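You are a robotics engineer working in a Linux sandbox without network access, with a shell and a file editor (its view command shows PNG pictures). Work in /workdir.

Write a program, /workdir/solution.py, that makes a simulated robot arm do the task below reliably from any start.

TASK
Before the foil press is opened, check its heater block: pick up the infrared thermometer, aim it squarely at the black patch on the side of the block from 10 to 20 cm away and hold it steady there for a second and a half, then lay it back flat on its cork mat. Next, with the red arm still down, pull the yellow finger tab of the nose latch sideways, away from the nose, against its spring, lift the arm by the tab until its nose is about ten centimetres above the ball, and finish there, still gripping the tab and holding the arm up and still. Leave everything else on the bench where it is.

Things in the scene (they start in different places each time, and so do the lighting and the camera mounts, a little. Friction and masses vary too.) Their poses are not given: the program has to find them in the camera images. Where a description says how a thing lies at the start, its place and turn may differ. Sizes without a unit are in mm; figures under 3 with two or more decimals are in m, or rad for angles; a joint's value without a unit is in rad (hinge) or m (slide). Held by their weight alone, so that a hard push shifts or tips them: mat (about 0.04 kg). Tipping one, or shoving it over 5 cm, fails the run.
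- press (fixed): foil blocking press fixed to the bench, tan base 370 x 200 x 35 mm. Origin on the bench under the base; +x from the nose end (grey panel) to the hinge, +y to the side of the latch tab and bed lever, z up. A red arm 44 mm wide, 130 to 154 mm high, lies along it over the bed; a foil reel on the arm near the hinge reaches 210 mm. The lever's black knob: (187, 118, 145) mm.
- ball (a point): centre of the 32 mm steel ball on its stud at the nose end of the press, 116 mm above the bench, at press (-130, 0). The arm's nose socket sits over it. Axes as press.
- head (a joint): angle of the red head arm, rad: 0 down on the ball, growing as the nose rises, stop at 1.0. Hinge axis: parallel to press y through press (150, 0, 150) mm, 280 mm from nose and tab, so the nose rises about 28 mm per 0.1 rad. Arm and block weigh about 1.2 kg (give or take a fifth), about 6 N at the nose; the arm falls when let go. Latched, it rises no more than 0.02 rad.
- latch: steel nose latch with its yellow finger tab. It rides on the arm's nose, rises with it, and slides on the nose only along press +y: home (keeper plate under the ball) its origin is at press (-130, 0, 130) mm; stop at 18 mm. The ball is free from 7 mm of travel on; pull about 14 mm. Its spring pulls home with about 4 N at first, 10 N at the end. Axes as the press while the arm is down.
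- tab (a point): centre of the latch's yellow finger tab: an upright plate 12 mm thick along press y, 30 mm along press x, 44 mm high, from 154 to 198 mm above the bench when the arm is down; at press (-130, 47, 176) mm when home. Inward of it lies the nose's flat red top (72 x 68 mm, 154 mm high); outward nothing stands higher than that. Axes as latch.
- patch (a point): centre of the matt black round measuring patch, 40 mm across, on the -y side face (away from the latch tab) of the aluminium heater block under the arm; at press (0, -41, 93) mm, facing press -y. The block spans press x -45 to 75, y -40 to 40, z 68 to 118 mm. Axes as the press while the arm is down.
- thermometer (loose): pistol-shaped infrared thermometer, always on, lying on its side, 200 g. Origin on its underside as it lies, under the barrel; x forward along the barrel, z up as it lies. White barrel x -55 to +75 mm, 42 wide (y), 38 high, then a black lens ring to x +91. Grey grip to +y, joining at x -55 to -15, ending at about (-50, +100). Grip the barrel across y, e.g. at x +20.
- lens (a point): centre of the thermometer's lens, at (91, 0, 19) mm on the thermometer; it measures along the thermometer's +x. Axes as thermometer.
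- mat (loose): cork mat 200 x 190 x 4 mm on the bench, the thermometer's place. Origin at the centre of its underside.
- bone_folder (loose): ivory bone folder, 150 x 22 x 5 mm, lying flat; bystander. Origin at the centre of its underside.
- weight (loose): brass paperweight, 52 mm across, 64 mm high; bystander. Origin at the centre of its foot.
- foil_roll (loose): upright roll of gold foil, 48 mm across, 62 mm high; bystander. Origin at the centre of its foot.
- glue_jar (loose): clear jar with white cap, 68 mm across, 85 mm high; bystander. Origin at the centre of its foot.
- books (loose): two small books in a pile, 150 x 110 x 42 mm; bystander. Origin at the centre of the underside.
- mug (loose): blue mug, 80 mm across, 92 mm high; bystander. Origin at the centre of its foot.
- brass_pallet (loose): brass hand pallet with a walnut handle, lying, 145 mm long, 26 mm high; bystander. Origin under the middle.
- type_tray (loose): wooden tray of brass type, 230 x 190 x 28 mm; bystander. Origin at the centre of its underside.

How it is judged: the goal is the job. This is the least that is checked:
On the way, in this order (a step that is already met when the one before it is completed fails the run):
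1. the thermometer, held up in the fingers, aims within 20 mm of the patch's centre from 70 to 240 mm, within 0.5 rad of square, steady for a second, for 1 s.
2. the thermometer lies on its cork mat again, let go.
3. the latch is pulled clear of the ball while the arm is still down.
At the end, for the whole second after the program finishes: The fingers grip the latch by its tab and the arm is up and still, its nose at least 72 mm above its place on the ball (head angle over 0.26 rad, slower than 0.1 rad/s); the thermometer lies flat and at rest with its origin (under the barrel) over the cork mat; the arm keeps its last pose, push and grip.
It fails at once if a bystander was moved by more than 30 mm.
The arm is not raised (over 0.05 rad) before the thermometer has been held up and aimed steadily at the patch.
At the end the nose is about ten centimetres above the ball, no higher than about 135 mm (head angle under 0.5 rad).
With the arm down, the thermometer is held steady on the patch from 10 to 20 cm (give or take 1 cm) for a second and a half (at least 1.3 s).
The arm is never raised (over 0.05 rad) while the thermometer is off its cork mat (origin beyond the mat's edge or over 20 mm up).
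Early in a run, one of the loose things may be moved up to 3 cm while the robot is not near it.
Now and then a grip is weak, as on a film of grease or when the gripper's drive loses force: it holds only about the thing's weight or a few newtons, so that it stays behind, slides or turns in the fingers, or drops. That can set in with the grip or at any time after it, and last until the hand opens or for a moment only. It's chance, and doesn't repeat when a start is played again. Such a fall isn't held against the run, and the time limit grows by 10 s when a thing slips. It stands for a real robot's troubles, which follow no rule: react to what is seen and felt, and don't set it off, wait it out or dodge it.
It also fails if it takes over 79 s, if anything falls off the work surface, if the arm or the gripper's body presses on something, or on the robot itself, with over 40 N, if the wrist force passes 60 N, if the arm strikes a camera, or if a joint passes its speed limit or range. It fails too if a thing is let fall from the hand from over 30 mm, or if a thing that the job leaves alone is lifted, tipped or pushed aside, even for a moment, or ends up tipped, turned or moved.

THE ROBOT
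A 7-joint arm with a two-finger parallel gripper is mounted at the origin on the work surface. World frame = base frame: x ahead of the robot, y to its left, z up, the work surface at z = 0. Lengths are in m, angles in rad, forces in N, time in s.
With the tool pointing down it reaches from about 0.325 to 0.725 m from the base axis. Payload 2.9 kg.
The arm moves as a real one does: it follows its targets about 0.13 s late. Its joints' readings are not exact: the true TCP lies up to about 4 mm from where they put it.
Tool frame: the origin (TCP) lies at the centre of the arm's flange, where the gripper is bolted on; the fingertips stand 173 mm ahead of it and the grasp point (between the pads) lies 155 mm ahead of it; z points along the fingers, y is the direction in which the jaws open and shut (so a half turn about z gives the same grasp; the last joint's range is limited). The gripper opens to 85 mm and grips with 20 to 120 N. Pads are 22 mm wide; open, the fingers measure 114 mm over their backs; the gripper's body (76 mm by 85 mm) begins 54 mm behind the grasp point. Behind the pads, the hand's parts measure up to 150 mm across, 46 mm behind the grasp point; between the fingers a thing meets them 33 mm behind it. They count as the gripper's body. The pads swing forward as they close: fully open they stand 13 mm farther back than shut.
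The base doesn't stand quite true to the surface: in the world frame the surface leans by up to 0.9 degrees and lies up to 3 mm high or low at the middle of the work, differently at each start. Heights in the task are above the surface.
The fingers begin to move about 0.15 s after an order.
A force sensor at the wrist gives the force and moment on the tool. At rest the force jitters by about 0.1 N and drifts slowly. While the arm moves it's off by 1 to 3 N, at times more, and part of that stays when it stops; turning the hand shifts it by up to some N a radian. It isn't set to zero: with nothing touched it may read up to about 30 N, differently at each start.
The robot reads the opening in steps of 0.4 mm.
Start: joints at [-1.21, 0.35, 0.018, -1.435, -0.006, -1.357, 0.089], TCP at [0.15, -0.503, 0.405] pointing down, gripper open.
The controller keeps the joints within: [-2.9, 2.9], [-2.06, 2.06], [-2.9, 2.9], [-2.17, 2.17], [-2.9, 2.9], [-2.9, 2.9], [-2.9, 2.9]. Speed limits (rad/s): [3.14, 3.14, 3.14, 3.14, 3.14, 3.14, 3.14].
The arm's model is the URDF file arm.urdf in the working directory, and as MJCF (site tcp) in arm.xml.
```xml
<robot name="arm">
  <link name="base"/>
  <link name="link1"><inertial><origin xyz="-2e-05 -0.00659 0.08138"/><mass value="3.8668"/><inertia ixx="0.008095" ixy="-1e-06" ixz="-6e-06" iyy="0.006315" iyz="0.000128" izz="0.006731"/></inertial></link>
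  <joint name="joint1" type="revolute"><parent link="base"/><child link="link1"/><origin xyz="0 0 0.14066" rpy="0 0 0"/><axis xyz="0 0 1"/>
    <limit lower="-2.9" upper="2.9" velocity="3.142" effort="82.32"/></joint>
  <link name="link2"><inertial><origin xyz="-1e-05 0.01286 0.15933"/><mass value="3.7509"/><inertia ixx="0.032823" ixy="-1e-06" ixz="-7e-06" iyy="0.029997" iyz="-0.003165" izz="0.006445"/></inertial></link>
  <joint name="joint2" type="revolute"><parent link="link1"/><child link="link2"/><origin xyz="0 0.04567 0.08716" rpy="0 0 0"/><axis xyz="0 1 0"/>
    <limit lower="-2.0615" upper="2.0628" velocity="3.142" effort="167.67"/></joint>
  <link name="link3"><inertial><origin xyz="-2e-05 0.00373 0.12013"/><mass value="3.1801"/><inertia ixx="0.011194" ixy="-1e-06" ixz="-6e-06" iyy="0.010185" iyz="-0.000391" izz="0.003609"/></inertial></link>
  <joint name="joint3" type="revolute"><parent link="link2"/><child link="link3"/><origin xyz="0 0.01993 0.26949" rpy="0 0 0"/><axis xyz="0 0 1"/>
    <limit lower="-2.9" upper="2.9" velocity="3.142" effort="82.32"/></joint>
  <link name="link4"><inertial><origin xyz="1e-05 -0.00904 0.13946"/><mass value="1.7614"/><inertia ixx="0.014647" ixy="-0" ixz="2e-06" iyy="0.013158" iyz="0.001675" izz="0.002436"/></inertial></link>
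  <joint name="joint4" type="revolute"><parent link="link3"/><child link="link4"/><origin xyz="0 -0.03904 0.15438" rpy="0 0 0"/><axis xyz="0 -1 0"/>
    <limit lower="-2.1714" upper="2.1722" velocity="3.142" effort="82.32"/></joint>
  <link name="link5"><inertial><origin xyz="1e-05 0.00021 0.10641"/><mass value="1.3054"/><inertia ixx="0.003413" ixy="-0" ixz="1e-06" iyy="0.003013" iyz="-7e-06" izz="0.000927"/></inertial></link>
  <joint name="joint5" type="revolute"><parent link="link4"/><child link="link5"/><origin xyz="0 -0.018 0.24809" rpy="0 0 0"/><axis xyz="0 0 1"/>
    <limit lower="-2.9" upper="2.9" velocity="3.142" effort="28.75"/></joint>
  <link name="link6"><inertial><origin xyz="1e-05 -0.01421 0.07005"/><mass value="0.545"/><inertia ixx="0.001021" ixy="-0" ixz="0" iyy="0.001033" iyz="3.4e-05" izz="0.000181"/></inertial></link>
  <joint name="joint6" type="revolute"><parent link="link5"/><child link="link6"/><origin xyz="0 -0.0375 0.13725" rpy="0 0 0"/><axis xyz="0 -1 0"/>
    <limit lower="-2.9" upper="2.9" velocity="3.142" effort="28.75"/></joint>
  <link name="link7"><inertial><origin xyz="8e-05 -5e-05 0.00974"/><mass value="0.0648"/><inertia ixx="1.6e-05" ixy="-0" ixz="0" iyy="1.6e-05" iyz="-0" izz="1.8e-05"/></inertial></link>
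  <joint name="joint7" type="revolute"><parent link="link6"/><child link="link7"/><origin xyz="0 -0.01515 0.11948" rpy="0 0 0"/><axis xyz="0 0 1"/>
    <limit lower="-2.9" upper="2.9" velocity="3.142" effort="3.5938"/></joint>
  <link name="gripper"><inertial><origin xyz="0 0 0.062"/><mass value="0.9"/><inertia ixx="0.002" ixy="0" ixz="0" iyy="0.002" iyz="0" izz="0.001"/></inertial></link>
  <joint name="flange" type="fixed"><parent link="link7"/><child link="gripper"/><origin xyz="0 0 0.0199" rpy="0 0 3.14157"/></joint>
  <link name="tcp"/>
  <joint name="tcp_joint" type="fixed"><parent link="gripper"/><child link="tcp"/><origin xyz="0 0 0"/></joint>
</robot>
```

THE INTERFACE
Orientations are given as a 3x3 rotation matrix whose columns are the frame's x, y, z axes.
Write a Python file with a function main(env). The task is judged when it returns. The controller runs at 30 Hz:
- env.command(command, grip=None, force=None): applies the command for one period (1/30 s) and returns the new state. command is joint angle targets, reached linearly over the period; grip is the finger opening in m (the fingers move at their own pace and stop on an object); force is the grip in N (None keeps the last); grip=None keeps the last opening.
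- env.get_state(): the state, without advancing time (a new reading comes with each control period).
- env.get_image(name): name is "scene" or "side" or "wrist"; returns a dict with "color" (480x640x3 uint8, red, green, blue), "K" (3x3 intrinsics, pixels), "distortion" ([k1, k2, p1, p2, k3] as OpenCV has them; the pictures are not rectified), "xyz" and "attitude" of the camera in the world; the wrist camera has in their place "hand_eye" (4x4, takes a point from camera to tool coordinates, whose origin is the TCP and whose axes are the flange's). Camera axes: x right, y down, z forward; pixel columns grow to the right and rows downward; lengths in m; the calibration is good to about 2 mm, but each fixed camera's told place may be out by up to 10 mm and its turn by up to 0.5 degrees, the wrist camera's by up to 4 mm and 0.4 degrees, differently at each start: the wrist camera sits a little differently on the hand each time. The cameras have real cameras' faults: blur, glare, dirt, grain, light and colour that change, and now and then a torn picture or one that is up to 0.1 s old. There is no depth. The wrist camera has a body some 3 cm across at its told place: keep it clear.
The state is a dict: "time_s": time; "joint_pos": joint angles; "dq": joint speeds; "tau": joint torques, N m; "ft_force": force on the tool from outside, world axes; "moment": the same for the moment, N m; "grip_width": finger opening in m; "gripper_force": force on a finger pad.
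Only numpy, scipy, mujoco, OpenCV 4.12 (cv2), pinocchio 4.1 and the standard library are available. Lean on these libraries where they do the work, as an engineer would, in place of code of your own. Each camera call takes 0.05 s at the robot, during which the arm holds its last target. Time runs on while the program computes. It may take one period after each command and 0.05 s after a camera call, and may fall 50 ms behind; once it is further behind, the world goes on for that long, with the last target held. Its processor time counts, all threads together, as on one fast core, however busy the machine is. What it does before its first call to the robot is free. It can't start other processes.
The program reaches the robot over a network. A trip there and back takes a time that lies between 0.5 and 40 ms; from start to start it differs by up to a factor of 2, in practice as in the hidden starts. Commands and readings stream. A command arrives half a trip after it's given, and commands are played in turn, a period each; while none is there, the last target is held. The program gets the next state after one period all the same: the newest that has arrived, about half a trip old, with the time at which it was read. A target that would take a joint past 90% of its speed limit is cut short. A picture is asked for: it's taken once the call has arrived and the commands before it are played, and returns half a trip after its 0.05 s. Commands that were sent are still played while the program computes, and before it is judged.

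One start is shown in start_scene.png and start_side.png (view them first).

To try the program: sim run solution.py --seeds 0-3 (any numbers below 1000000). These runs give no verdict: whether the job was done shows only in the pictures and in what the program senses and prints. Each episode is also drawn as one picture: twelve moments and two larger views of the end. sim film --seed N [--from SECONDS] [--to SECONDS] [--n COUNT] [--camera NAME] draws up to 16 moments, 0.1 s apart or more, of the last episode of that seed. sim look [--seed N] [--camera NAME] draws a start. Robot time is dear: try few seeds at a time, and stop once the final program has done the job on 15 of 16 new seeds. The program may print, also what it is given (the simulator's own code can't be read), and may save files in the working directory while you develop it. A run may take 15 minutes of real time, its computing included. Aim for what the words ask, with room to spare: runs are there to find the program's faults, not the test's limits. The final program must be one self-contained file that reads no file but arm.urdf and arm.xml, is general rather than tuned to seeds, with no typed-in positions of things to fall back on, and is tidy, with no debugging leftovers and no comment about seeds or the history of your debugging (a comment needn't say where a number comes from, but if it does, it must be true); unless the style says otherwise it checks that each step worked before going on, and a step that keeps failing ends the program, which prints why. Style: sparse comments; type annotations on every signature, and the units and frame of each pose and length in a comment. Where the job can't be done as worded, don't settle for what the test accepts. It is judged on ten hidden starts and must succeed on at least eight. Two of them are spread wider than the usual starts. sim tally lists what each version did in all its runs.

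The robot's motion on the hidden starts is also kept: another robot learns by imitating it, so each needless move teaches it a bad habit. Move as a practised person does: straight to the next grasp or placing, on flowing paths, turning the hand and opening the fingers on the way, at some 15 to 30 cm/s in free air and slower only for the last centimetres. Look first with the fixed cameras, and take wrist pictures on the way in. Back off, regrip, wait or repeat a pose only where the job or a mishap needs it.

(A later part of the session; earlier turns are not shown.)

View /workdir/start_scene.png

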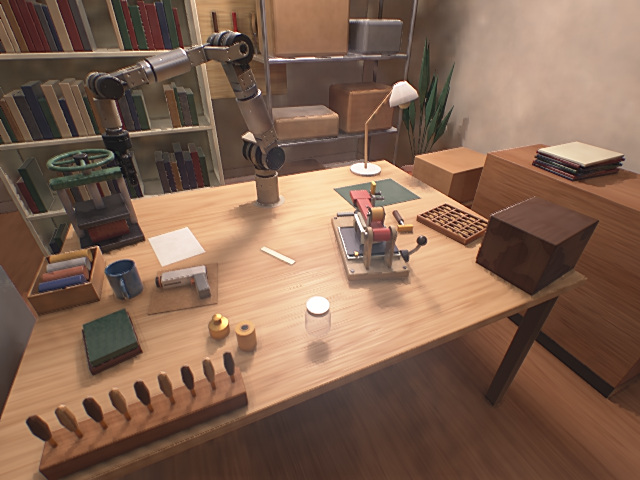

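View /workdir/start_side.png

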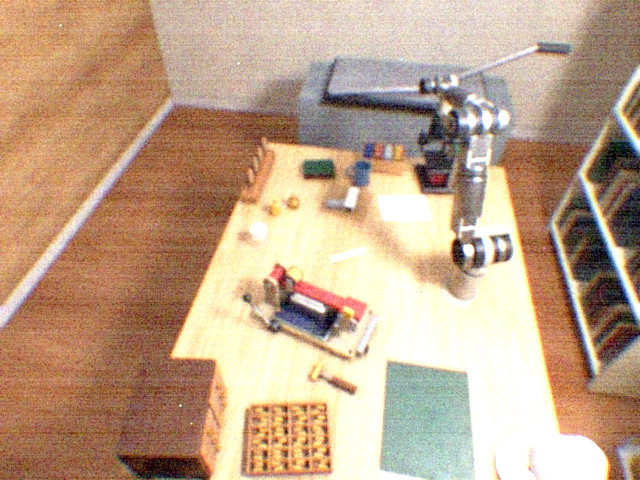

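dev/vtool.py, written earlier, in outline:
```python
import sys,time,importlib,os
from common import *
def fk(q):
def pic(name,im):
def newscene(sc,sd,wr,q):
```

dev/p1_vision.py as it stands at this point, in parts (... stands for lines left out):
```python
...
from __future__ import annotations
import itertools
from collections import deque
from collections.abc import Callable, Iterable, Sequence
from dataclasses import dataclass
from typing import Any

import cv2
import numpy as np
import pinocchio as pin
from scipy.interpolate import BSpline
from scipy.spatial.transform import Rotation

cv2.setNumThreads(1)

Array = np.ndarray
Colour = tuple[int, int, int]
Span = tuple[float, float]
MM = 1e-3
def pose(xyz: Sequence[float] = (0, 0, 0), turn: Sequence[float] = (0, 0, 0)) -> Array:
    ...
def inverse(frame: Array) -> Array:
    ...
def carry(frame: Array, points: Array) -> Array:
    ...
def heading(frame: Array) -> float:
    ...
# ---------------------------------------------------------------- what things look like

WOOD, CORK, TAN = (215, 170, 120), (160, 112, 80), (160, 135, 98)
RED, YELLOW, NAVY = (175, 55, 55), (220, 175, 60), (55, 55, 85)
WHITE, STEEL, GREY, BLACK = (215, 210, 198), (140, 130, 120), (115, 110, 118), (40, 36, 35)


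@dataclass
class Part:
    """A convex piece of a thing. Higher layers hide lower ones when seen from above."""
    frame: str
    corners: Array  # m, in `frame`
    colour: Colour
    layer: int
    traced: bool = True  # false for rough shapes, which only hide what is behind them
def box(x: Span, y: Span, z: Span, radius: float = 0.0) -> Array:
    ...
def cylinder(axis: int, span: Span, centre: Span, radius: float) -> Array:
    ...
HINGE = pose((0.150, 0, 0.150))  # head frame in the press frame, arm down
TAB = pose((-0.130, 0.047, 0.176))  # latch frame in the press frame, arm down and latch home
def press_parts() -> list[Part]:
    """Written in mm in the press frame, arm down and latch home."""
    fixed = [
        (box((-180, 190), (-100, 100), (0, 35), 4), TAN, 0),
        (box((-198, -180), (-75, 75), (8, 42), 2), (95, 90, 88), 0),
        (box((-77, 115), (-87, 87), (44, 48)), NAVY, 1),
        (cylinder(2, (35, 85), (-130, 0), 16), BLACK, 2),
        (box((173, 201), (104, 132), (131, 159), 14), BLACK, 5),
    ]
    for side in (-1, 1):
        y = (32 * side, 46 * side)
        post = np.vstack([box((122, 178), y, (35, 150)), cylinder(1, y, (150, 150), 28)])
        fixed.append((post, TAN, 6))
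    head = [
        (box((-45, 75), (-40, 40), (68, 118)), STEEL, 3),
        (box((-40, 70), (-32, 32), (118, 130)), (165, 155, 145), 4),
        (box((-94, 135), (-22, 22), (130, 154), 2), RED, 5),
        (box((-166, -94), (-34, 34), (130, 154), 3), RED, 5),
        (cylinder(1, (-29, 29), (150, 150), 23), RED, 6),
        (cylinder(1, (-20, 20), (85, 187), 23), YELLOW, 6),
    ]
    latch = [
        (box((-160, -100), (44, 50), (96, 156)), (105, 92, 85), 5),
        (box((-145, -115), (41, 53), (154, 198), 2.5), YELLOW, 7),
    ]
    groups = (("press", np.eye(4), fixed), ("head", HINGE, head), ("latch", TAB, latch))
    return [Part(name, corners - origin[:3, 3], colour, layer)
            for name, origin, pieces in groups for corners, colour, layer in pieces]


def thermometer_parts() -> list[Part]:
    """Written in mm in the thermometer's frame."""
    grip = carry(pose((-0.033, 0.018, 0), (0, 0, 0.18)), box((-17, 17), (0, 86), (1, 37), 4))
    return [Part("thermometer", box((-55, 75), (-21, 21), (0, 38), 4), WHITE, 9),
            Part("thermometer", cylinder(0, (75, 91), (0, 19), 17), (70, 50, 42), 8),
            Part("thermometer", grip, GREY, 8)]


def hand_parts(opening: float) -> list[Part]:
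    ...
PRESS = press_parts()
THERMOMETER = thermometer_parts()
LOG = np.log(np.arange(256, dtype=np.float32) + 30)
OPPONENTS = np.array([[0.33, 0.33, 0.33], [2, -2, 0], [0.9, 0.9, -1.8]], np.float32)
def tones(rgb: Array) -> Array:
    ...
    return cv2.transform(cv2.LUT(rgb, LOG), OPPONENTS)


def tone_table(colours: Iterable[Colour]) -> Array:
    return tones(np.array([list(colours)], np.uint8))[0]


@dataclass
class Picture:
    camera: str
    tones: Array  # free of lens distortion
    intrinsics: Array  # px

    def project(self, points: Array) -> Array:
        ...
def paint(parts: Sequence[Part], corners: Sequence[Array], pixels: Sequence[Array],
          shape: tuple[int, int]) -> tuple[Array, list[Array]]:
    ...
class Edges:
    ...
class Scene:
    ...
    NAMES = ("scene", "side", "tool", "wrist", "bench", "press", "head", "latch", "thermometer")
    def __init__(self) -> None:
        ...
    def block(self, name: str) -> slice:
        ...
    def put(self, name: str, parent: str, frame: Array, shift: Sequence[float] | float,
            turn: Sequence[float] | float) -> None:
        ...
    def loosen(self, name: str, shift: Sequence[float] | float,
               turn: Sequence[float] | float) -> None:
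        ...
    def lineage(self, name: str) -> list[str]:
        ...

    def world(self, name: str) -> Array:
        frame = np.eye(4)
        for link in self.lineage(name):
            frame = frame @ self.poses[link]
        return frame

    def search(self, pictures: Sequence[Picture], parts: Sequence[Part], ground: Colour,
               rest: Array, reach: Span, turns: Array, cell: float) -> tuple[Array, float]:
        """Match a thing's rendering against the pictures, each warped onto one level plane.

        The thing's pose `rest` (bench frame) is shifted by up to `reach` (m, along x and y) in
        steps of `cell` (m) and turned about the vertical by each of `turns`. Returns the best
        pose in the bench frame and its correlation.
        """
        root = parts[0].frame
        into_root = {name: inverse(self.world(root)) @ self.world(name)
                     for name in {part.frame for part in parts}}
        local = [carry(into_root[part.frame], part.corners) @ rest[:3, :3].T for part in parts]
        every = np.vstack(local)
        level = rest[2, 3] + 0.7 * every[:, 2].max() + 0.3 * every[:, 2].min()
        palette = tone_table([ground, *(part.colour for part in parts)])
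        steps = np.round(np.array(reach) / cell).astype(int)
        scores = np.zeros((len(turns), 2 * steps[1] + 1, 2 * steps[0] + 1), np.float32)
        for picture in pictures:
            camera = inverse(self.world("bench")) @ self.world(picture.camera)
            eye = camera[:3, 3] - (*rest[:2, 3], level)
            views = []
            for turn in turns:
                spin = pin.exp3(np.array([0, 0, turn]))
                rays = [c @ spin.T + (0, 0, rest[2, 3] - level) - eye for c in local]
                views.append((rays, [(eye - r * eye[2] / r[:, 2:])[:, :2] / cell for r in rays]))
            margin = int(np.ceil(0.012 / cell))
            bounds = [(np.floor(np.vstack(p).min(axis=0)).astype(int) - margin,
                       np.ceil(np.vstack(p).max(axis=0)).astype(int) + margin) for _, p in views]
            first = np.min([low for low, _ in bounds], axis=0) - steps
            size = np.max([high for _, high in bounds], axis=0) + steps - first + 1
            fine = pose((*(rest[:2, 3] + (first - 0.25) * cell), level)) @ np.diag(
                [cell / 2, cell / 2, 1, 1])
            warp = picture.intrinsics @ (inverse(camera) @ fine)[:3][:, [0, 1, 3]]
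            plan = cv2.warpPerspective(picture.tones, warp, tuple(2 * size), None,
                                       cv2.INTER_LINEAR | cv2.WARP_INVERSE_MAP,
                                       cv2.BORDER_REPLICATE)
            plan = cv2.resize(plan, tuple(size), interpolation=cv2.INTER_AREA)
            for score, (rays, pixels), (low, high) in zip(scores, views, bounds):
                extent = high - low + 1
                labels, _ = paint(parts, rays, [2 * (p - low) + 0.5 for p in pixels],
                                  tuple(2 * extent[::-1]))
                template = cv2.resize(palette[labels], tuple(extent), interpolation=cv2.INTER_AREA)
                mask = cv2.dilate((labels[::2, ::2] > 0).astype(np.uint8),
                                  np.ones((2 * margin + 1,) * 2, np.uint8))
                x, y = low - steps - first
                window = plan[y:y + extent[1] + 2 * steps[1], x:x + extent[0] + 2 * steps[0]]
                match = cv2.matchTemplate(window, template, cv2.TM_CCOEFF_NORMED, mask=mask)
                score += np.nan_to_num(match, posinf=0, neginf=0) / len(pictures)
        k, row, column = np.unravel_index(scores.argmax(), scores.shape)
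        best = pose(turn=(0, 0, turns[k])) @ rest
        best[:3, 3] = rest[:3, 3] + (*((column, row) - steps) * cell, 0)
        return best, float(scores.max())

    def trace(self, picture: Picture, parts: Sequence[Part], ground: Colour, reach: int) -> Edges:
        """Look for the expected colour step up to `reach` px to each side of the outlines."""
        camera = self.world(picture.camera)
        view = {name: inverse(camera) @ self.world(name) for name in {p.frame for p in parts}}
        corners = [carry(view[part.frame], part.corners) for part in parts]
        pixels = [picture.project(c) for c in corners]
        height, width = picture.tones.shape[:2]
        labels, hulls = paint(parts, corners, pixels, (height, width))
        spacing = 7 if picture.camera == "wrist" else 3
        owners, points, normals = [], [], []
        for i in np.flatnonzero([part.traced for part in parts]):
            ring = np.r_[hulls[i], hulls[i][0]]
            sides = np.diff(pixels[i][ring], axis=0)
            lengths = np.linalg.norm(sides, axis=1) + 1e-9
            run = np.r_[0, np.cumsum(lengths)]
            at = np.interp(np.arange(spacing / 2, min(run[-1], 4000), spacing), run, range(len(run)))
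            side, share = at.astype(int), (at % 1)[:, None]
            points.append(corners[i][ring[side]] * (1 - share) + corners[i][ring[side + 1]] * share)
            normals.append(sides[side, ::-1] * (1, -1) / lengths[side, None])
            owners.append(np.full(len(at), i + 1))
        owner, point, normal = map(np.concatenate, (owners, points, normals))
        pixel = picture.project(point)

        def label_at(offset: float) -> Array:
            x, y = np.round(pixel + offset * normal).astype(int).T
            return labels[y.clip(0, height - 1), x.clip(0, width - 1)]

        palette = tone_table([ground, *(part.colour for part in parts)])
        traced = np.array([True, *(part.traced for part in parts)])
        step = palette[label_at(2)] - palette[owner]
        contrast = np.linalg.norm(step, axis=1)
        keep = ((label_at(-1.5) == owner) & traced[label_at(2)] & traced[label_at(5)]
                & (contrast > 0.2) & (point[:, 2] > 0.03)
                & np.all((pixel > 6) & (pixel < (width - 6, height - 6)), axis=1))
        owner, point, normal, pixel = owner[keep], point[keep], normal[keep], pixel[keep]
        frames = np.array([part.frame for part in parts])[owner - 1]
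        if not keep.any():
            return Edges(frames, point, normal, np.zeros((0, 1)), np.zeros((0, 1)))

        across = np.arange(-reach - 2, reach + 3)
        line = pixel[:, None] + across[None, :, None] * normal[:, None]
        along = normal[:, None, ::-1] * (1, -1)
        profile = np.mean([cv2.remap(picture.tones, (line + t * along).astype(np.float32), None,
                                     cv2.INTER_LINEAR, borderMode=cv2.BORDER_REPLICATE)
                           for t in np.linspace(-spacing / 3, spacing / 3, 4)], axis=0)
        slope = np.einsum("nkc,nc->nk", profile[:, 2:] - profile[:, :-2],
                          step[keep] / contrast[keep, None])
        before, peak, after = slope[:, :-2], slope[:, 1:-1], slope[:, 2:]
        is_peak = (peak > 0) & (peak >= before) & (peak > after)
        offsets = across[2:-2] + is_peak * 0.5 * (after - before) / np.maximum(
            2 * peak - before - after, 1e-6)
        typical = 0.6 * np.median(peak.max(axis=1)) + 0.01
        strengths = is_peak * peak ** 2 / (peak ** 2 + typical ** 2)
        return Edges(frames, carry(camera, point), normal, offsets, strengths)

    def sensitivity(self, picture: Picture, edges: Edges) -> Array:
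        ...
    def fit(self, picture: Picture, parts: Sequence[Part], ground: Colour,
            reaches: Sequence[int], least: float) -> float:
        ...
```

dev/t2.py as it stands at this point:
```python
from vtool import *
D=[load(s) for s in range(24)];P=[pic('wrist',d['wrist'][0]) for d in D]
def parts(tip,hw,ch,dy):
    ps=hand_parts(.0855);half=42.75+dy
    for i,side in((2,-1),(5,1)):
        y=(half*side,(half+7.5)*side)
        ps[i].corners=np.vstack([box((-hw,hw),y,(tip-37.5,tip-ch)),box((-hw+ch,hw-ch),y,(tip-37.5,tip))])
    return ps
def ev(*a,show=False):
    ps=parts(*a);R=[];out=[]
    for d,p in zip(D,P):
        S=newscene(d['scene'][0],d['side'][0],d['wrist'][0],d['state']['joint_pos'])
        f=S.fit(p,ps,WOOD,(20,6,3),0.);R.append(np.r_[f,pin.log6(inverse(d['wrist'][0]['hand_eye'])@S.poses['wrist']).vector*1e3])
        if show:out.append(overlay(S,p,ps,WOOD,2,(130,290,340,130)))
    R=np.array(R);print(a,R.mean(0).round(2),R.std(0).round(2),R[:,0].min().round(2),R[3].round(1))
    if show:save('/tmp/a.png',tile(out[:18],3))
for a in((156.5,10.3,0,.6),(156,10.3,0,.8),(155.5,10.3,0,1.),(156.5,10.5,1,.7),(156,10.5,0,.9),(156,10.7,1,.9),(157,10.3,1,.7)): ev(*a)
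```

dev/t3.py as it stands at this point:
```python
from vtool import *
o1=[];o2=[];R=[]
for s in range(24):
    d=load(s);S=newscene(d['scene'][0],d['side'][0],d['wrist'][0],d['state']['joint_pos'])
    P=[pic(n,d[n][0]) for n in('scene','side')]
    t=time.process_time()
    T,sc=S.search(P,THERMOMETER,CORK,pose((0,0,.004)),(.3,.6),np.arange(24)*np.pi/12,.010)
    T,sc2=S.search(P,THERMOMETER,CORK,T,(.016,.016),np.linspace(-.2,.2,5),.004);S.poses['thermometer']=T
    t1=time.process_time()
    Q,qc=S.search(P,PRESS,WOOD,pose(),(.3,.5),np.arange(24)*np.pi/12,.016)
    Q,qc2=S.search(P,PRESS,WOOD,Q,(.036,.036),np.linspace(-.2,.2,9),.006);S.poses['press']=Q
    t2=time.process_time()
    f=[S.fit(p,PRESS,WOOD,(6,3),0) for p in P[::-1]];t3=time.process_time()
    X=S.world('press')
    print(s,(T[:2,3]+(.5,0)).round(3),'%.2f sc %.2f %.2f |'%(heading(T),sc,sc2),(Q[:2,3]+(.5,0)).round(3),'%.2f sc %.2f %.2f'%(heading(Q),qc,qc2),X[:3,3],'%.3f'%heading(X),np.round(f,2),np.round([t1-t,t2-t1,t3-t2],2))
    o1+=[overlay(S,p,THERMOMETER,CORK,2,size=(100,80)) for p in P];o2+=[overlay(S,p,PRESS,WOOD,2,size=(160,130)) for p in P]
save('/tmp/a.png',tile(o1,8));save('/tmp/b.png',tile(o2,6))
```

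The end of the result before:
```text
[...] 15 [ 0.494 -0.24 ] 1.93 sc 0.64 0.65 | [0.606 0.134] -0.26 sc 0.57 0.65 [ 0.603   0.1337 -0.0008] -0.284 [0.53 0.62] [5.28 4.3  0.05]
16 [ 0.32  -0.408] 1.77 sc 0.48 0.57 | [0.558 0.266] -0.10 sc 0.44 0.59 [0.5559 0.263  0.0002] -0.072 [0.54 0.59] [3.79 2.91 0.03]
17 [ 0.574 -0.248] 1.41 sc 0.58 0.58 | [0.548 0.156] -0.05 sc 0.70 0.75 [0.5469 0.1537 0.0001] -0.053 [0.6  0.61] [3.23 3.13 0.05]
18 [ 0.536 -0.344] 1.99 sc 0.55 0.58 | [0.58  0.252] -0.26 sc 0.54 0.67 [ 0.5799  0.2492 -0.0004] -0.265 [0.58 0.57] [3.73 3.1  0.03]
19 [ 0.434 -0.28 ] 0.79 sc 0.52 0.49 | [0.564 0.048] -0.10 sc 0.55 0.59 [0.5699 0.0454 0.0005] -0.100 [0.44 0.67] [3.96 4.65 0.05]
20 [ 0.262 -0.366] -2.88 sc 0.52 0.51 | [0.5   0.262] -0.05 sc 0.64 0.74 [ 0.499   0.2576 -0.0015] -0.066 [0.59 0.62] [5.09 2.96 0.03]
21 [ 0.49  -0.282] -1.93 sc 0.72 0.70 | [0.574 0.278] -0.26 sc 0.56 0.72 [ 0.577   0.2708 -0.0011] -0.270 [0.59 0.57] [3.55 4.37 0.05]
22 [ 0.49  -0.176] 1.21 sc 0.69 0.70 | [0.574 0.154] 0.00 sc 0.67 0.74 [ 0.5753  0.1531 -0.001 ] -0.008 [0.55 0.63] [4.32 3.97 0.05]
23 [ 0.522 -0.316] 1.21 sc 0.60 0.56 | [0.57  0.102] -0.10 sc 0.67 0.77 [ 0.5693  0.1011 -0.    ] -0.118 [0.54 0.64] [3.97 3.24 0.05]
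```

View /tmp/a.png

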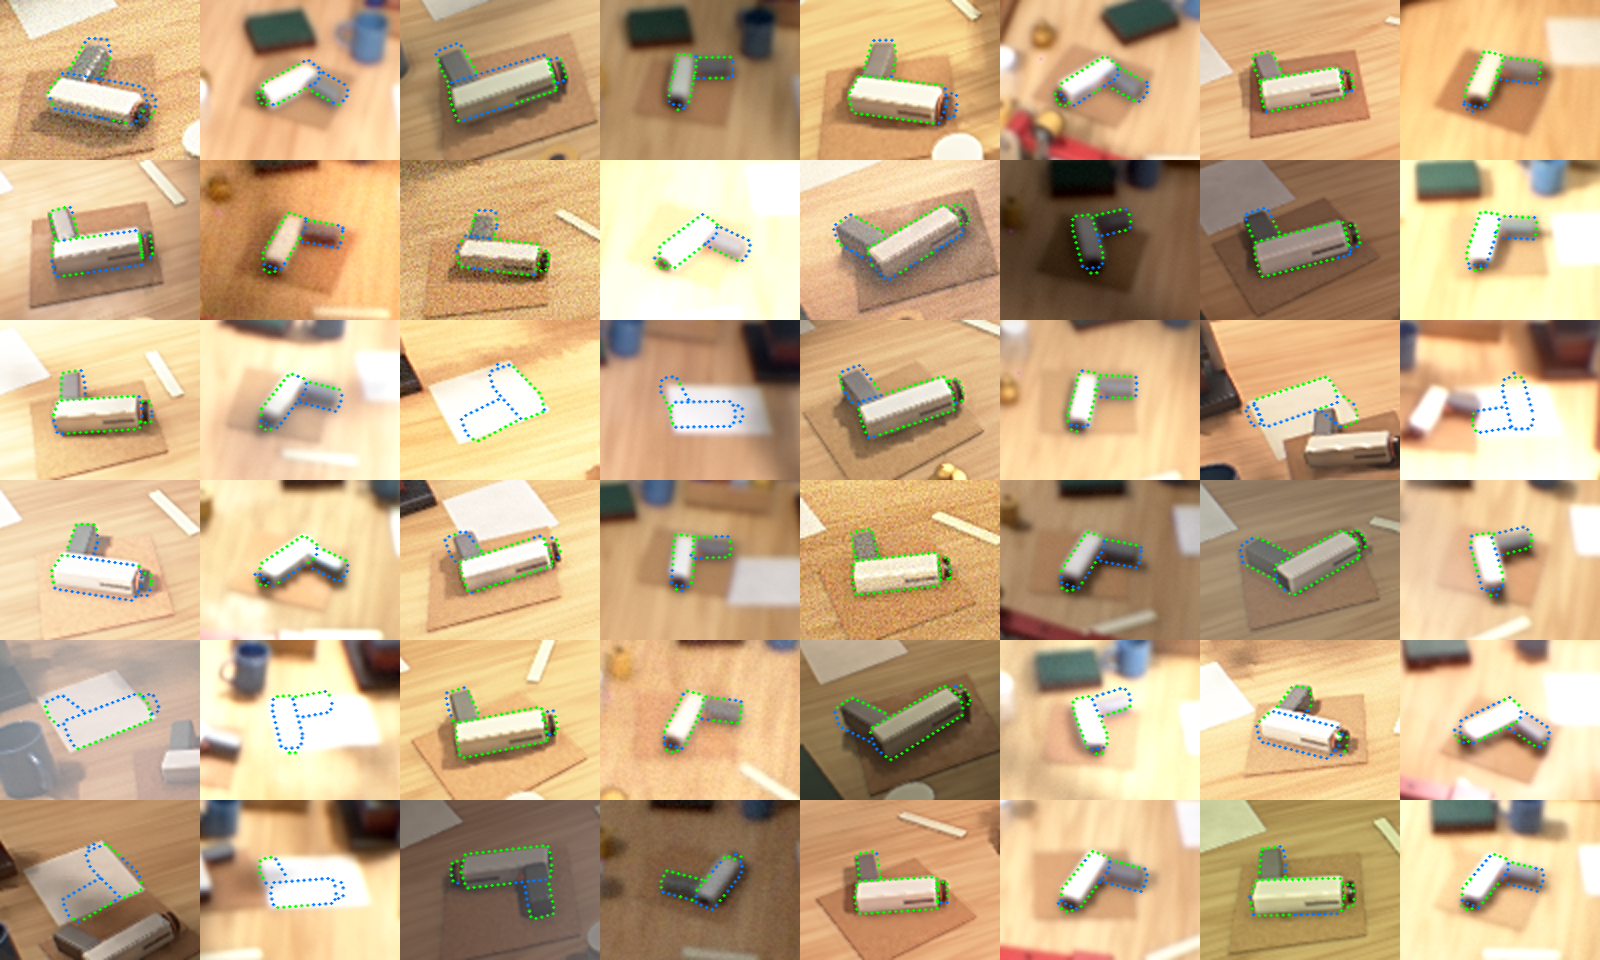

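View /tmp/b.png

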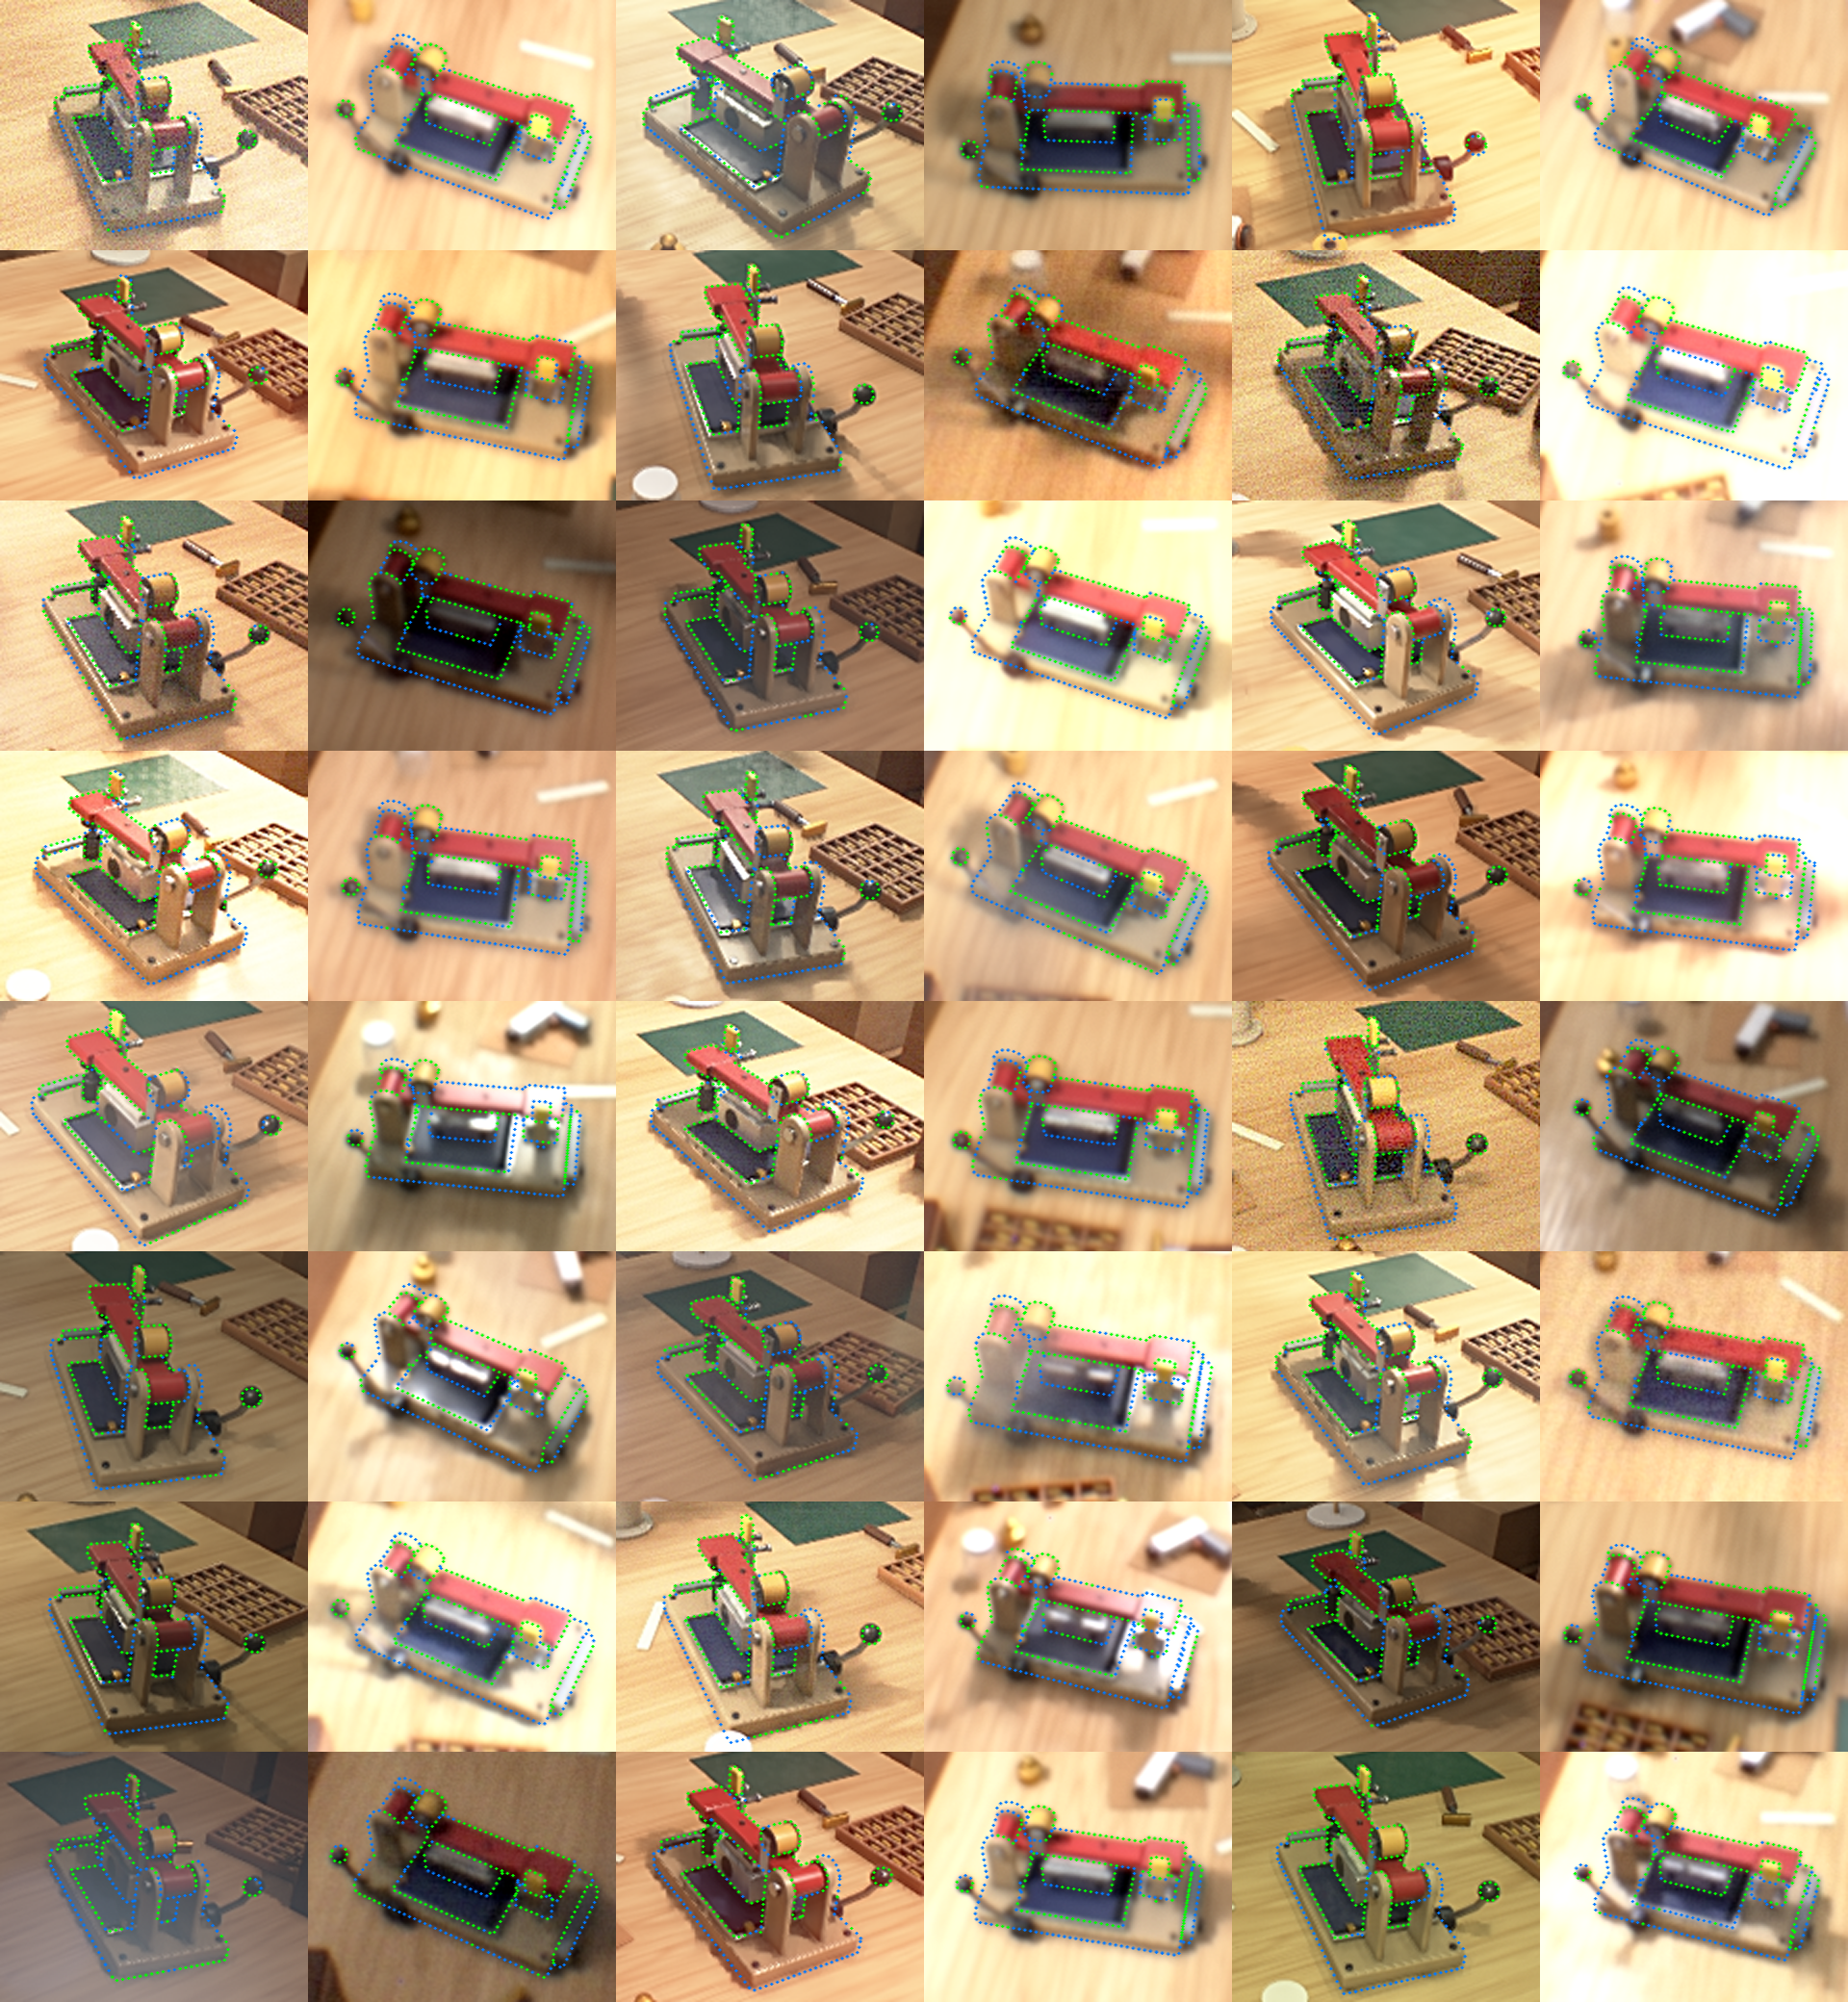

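```bash
cd /workdir/dev; export OMP_NUM_THREADS=1 OPENBLAS_NUM_THREADS=1; python - <<'E'
s=open('p1_vision.py').read()
a=s.index("    def search(");b=s.index("    def trace(")
s=s[:a]+'''    def search(self, pictures: Sequence[Picture], parts: Sequence[Part], ground: Colour,
               rest: Array, reach: Span, turns: Array, cell: float,
               count: int = 1) -> list[tuple[float, Array]]:
        """Match a thing's outlines against the pictures, each warped onto one level plane.

        The thing's pose `rest` (bench frame) is shifted by up to `reach` (m, along x and y) in
        steps of `cell` (m) and turned about the vertical by each of `turns` (rad). Returns the
        `count` best places as (score, pose in the bench frame).
        """
        into_root = inverse(self.world(parts[0].frame))
        local = [carry(into_root @ self.world(part.frame), part.corners) @ rest[:3, :3].T
                 for part in parts]
        points, splits = np.vstack(local), np.cumsum([len(c) for c in local])[:-1]
        rise = 0.7 * points[:, 2].max() + 0.3 * points[:, 2].min()
        centre = rest[:3, 3] + (0, 0, rise)
        turned = Rotation.from_euler("z", turns[:, None]).as_matrix() @ points.T
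        palette = tone_table([ground, *(part.colour for part in parts)])
        steps = np.round(np.array(reach) / cell).astype(int)
        scores = 0.0
        for picture in pictures:
            camera = inverse(self.world("bench")) @ self.world(picture.camera)
            eye = camera[:3, 3] - centre
            rays = turned.transpose(0, 2, 1) - (0, 0, rise) - eye
            cells = (eye - rays * eye[2] / rays[..., 2:])[..., :2] / cell
            low = np.floor(cells.min(axis=(0, 1))).astype(int) - 3
            extent = np.ceil(cells.max(axis=(0, 1))).astype(int) + 4 - low
            size = np.array([fft.next_fast_len(n, real=True) for n in extent + 2 * steps])
            origin = centre + (*((low - steps - 0.25) * cell), 0)
            grid = pose(origin) @ np.diag([cell / 2, cell / 2, 1, 1])
            warp = picture.intrinsics @ (inverse(camera) @ grid)[:3][:, [0, 1, 3]]
            plan = cv2.warpPerspective(picture.tones, warp, tuple(2 * size), None,
                                       cv2.INTER_LINEAR | cv2.WARP_INVERSE_MAP,
                                       cv2.BORDER_REPLICATE)
            seen = fft.rfft2(outline_field(plan))
            matches = []
            for ray, pixel in zip(rays, 2 * (cells - low) + 0.5):
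                labels, _ = paint(parts, np.split(ray, splits), np.split(pixel, splits),
                                  tuple(2 * extent[::-1]))
                model = outline_field(palette.take(labels, axis=0))
                spectrum = np.sum(seen * fft.rfft2(model, size[::-1]).conj(), axis=0)
                match = fft.irfft2(spectrum, size[::-1])[:2 * steps[1] + 1, :2 * steps[0] + 1]
                match /= np.sum(model ** 2)
                # The slack lets cameras agree although their told poses are a little out.
                matches.append(0.5 * (match + cv2.dilate(match, None)))
            scores = scores + np.array(matches) / len(pictures)
        found = []
        for _ in range(count):
            k, row, column = np.unravel_index(scores.argmax(), scores.shape)
            place = pose(turn=(0, 0, turns[k])) @ rest
            place[:3, 3] = rest[:3, 3] + (*(((column, row) - steps) * cell), 0)
            found.append((float(scores[k, row, column]), place))
            scores[max(k - 2, 0):k + 3, max(row - 4, 0):row + 5, max(column - 4, 0):column + 5] = -1
        return found

'''+s[b:]
s=s.replace('''@dataclass
class Picture:''','''def outline_field(image: Array) -> Array:
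    """Tone gradients at half size, as six planes, levelled so that all clear edges count alike."""
    small = cv2.resize(image, None, fx=0.5, fy=0.5, interpolation=cv2.INTER_AREA)
    field = np.dstack([cv2.Sobel(small, -1, dx, 1 - dx, scale=0.25) for dx in (0, 1)])
    field = field.transpose(2, 0, 1).copy()
    return field / np.sqrt(np.sum(field ** 2, axis=0) + 0.15 ** 2)


@dataclass
class Picture:''').replace("from scipy.interpolate","from scipy import fft\nfrom scipy.interpolate")
s=s.replace("box((-17, 17), (0, 86), (1, 37), 4)","box((-16, 17), (0, 82), (1, 37), 4)")
s=s.replace("box((-180, 190), (-100, 100), (0, 35), 4)","box((-180, 190), (-100, 100), (0, 35), 6)")
s=s.replace("cylinder(1, (-29, 29), (150, 150), 23)","cylinder(1, (-28, 28), (150, 150), 20)").replace("(32 * side, 46 * side)","(33 * side, 46 * side)").replace("(122, 178), y","(124, 176), y").replace("(150, 150), 28)","(150, 150), 26)")
open('p1_vision.py','w').write(s)
E
sed -i '/^for a in/,$d' t2.py; cat >> t2.py <<'E'
for a in((156.5,10.2,0,-.6),(156,10.2,0,-.7),(157,10.2,1,-.5),(156.5,10,0,-.6),(156.5,10.4,0,-.6)): ev(*a)
E
python t2.py
cat > t3.py <<'E'
from vtool import *
o1=[];o2=[];R=[]
for s in range(24):
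    d=load(s);S=newscene(d['scene'][0],d['side'][0],d['wrist'][0],d['state']['joint_pos'])
    P=[pic(n,d[n][0]) for n in('scene','side')]
    t=time.process_time()
    C=S.search(P,THERMOMETER,CORK,pose((0,0,.004)),(.3,.6),np.arange(24)*np.pi/12,.010,4)
    t0=time.process_time()
    F=[S.search(P,THERMOMETER,CORK,T,(.015,.015),np.linspace(-.18,.18,5),.005)[0] for _,T in C];T=max(F,key=lambda f:f[0])[1];S.poses['thermometer']=T
    t1=time.process_time()
    CQ=S.search(P,PRESS,WOOD,pose(),(.3,.5),np.arange(24)*np.pi/12,.02,3)
    FQ=[S.search(P,PRESS,WOOD,Q,(.04,.04),np.linspace(-.18,.18,7),.008)[0] for _,Q in CQ];Q=max(FQ,key=lambda f:f[0])[1];S.poses['press']=Q
    t2=time.process_time()
    f=[S.fit(p,PRESS,WOOD,(6,3),0) for p in P[::-1]];t3=time.process_time()
    X=S.world('press');sc=lambda L:np.round([l[0] for l in L],2)
    print(s,(T[:2,3]+(.5,0)).round(3),'%.2f'%heading(T),sc(C),sc(F),sc(CQ),sc(FQ),X[:2,3],'%.3f'%heading(X),np.round(f,2),np.round([t0-t,t1-t0,t2-t1,t3-t2],2))
    o1+=[overlay(S,p,THERMOMETER,CORK,2,size=(100,80)) for p in P];o2+=[overlay(S,p,PRESS,WOOD,2,size=(160,130)) for p in P]
save('/tmp/a.png',tile(o1,8));save('/tmp/b.png',tile(o2,6))
E
python t3.py
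```

```text
(156.5, 10.2, 0, -0.6) [ 0.93 -0.1  -0.51 -0.33  0.35 -0.26 -0.27] [0.06 1.27 1.32 1.43 0.73 0.74 0.61] 0.79 [ 1.  -0.3 -0.1  0.6  0.2 -0.3 -0.2]
(156, 10.2, 0, -0.7) [ 0.93 -0.12 -0.3  -0.43  0.22 -0.29 -0.31] [0.07 1.26 1.32 1.41 0.73 0.73 0.6 ] 0.79 [ 0.9 -0.3  0.1  0.5  0.1 -0.3 -0.2]
(157, 10.2, 1, -0.5) [ 0.94 -0.1  -0.51 -0.38  0.29 -0.12  0.15] [0.07 1.27 1.33 1.45 0.74 0.78 0.75] 0.78 [ 1.  -0.3 -0.1  0.5  0.2  0.   0.8]
(156.5, 10, 0, -0.6) [ 0.95 -0.13 -0.49 -0.44  0.28 -0.16  0.02] [0.05 1.27 1.34 1.46 0.74 0.76 0.71] 0.86 [ 1.  -0.3 -0.1  0.5  0.2 -0.1  0.5]
(156.5, 10.4, 0, -0.6) [ 0.87 -0.08 -0.49 -0.25  0.37 -0.31 -0.49] [0.11 1.25 1.26 1.31 0.68 0.73 0.56] 0.62 [ 0.8 -0.3 -0.1  0.5  0.3 -0.5 -0.9]
0 [ 0.545 -0.4  ] 0.88 [0.7  0.41 0.4  0.38] [0.71 0.29 0.41 0.31] [0.55 0.4  0.37] [0.57 0.56 0.31] [0.517  0.1511] -0.194 [0.65 0.61] [0.12 0.06 0.18 0.03]
1 [ 0.58 -0.41] 1.57 [0.67 0.41 0.4  0.37] [0.7  0.34 0.28 0.27] [0.47 0.35 0.31] [0.56 0.25 0.27] [0.5993 0.1677] 0.128 [0.55 0.63] [0.06 0.03 0.14 0.03]
2 [ 0.645 -0.25 ] 0.88 [0.6  0.39 0.38 0.36] [0.64 0.32 0.32 0.31] [0.6  0.39 0.38] [0.64 0.36 0.54] [0.5798 0.0698] -0.266 [0.61 0.67] [0.06 0.03 0.16 0.03]
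3 [ 0.445 -0.245] 1.40 [0.62 0.41 0.4  0.38] [0.69 0.33 0.42 0.25] [0.49 0.33 0.29] [0.54 0.52 0.25] [0.5182 0.2094] -0.042 [0.52 0.6 ] [0.06 0.03 0.14 0.03]
4 [ 0.55  -0.245] 1.40 [0.61 0.43 0.41 0.39] [0.59 0.32 0.39 0.31] [0.6  0.38 0.34] [0.61 0.33 0.49] [0.5914 0.1339] -0.262 [0.57 0.68] [0.06 0.03 0.14 0.03]
5 [ 0.44 -0.2 ] 1.05 [0.53 0.33 0.31 0.31] [0.57 0.25 0.29 0.26] [0.41 0.28 0.27] [0.47 0.47 0.23] [0.5598 0.258 ] -0.172 [0.45 0.63] [0.06 0.03 0.14 0.03]
6 [ 0.57  -0.335] 1.92 [0.69 0.4  0.39 0.39] [0.7  0.35 0.38 0.3 ] [0.53 0.51 0.44] [0.62 0.62 0.29] [0.587  0.1494] -0.132 [0.59 0.71] [0.06 0.03 0.14 0.03]
7 [ 0.475 -0.35 ] 1.48 [0.65 0.38 0.37 0.37] [0.61 0.37 0.35 0.32] [0.47 0.32 0.31] [0.55 0.53 0.25] [0.5263 0.2054] -0.204 [0.58 0.65] [0.06 0.03 0.14 0.03]
8 [ 0.485 -0.29 ] 1.22 [0.48 0.39 0.35 0.34] [0.51 0.35 0.3  0.23] [0.58 0.39 0.33] [0.51 0.32 0.33] [0.5411 0.1176] 0.055 [0.63 0.65] [0.06 0.03 0.14 0.03]
9 [ 0.585 -0.225] 1.31 [0.49 0.4  0.35 0.34] [0.54 0.29 0.28 0.27] [0.48 0.36 0.3 ] [0.51 0.26 0.34] [0.5532 0.2016] 0.057 [0.54 0.59] [0.06 0.03 0.15 0.03]
10 [ 0.6   -0.245] 1.57 [0.66 0.39 0.38 0.37] [0.71 0.33 0.3  0.32] [0.52 0.36 0.36] [0.61 0.53 0.29] [0.5734 0.2264] -0.234 [0.63 0.57] [0.06 0.03 0.14 0.03]
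11 [ 0.39 -0.38] 1.31 [0.53 0.42 0.38 0.37] [0.53 0.27 0.28 0.35] [0.57 0.37 0.34] [0.57 0.29 0.47] [0.5571 0.1411] 0.010 [0.57 0.68] [0.07 0.03 0.15 0.03]
12 [ 0.535 -0.255] 0.96 [0.65 0.37 0.37 0.37] [0.69 0.31 0.33 0.3 ] [0.51 0.33 0.25] [0.5  0.22 0.31] [0.6034 0.1022] 0.062 [0.46 0.62] [0.06 0.03 0.14 0.03]
13 [ 0.415 -0.43 ] 1.57 [0.58 0.42 0.39 0.38] [0.63 0.34 0.26 0.31] [0.51 0.35 0.34] [0.61 0.44 0.3 ] [0.5697 0.2662] 0.051 [0.58 0.63] [0.06 0.03 0.14 0.03]
14 [ 0.51  -0.255] 1.31 [0.7  0.45 0.45 0.42] [0.66 0.4  0.39 0.31] [0.66 0.4  0.4 ] [0.63 0.31 0.6 ] [0.5619 0.0631] -0.225 [0.56 0.61] [0.06 0.03 0.14 0.03]
15 [ 0.495 -0.24 ] 1.92 [0.64 0.35 0.35 0.34] [0.62 0.35 0.31 0.24] [0.54 0.34 0.27] [0.56 0.27 0.41] [0.6021 0.1357] -0.285 [0.54 0.67] [0.07 0.04 0.14 0.03]
16 [0.435 0.325] 3.05 [0.47 0.33 0.32 0.32] [0.3  0.28 0.28 0.37] [0.43 0.42 0.35] [0.53 0.54 0.26] [0.5541 0.2643] -0.069 [0.54 0.61] [0.06 0.04 0.14 0.03]
17 [ 0.575 -0.25 ] 1.40 [0.61 0.45 0.42 0.39] [0.65 0.39 0.34 0.38] [0.58 0.44 0.38] [0.62 0.61 0.3 ] [0.5476 0.1515] -0.052 [0.6  0.64] [0.06 0.03 0.14 0.03]
18 [ 0.54  -0.345] 1.92 [0.61 0.37 0.36 0.36] [0.66 0.25 0.3  0.27] [0.5  0.32 0.29] [0.59 0.28 0.46] [0.5803 0.2482] -0.265 [0.6  0.62] [0.07 0.04 0.14 0.03]
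19 [ 0.43  -0.275] 0.79 [0.53 0.43 0.38 0.37] [0.46 0.36 0.34 0.23] [0.44 0.43 0.35] [0.49 0.47 0.29] [0.5732 0.0452] -0.106 [0.47 0.7 ] [0.06 0.03 0.14 0.03]
20 [ 0.48 -0.39] 1.92 [0.57 0.45 0.41 0.4 ] [0.56 0.4  0.39 0.34] [0.52 0.41 0.36] [0.61 0.62 0.3 ] [0.4994 0.2564] -0.070 [0.57 0.66] [0.06 0.03 0.14 0.03]
21 [ 0.49  -0.285] -1.92 [0.73 0.4  0.4  0.39] [0.71 0.39 0.31 0.34] [0.45 0.31 0.3 ] [0.57 0.24 0.43] [0.5765 0.2716] -0.268 [0.62 0.57] [0.11 0.05 0.22 0.04]
22 [ 0.49  -0.175] 1.22 [0.68 0.44 0.42 0.4 ] [0.73 0.39 0.35 0.23] [0.52 0.32 0.32] [0.59 0.51 0.27] [0.5751 0.1546] -0.006 [0.58 0.64] [0.15 0.07 0.28 0.05]
23 [ 0.525 -0.315] 1.31 [0.62 0.43 0.43 0.43] [0.59 0.42 0.39 0.39] [0.53 0.51 0.38] [0.65 0.65 0.3 ] [0.5692 0.1025] -0.119 [0.58 0.67] [0.13 0.07 0.29 0.05]
```

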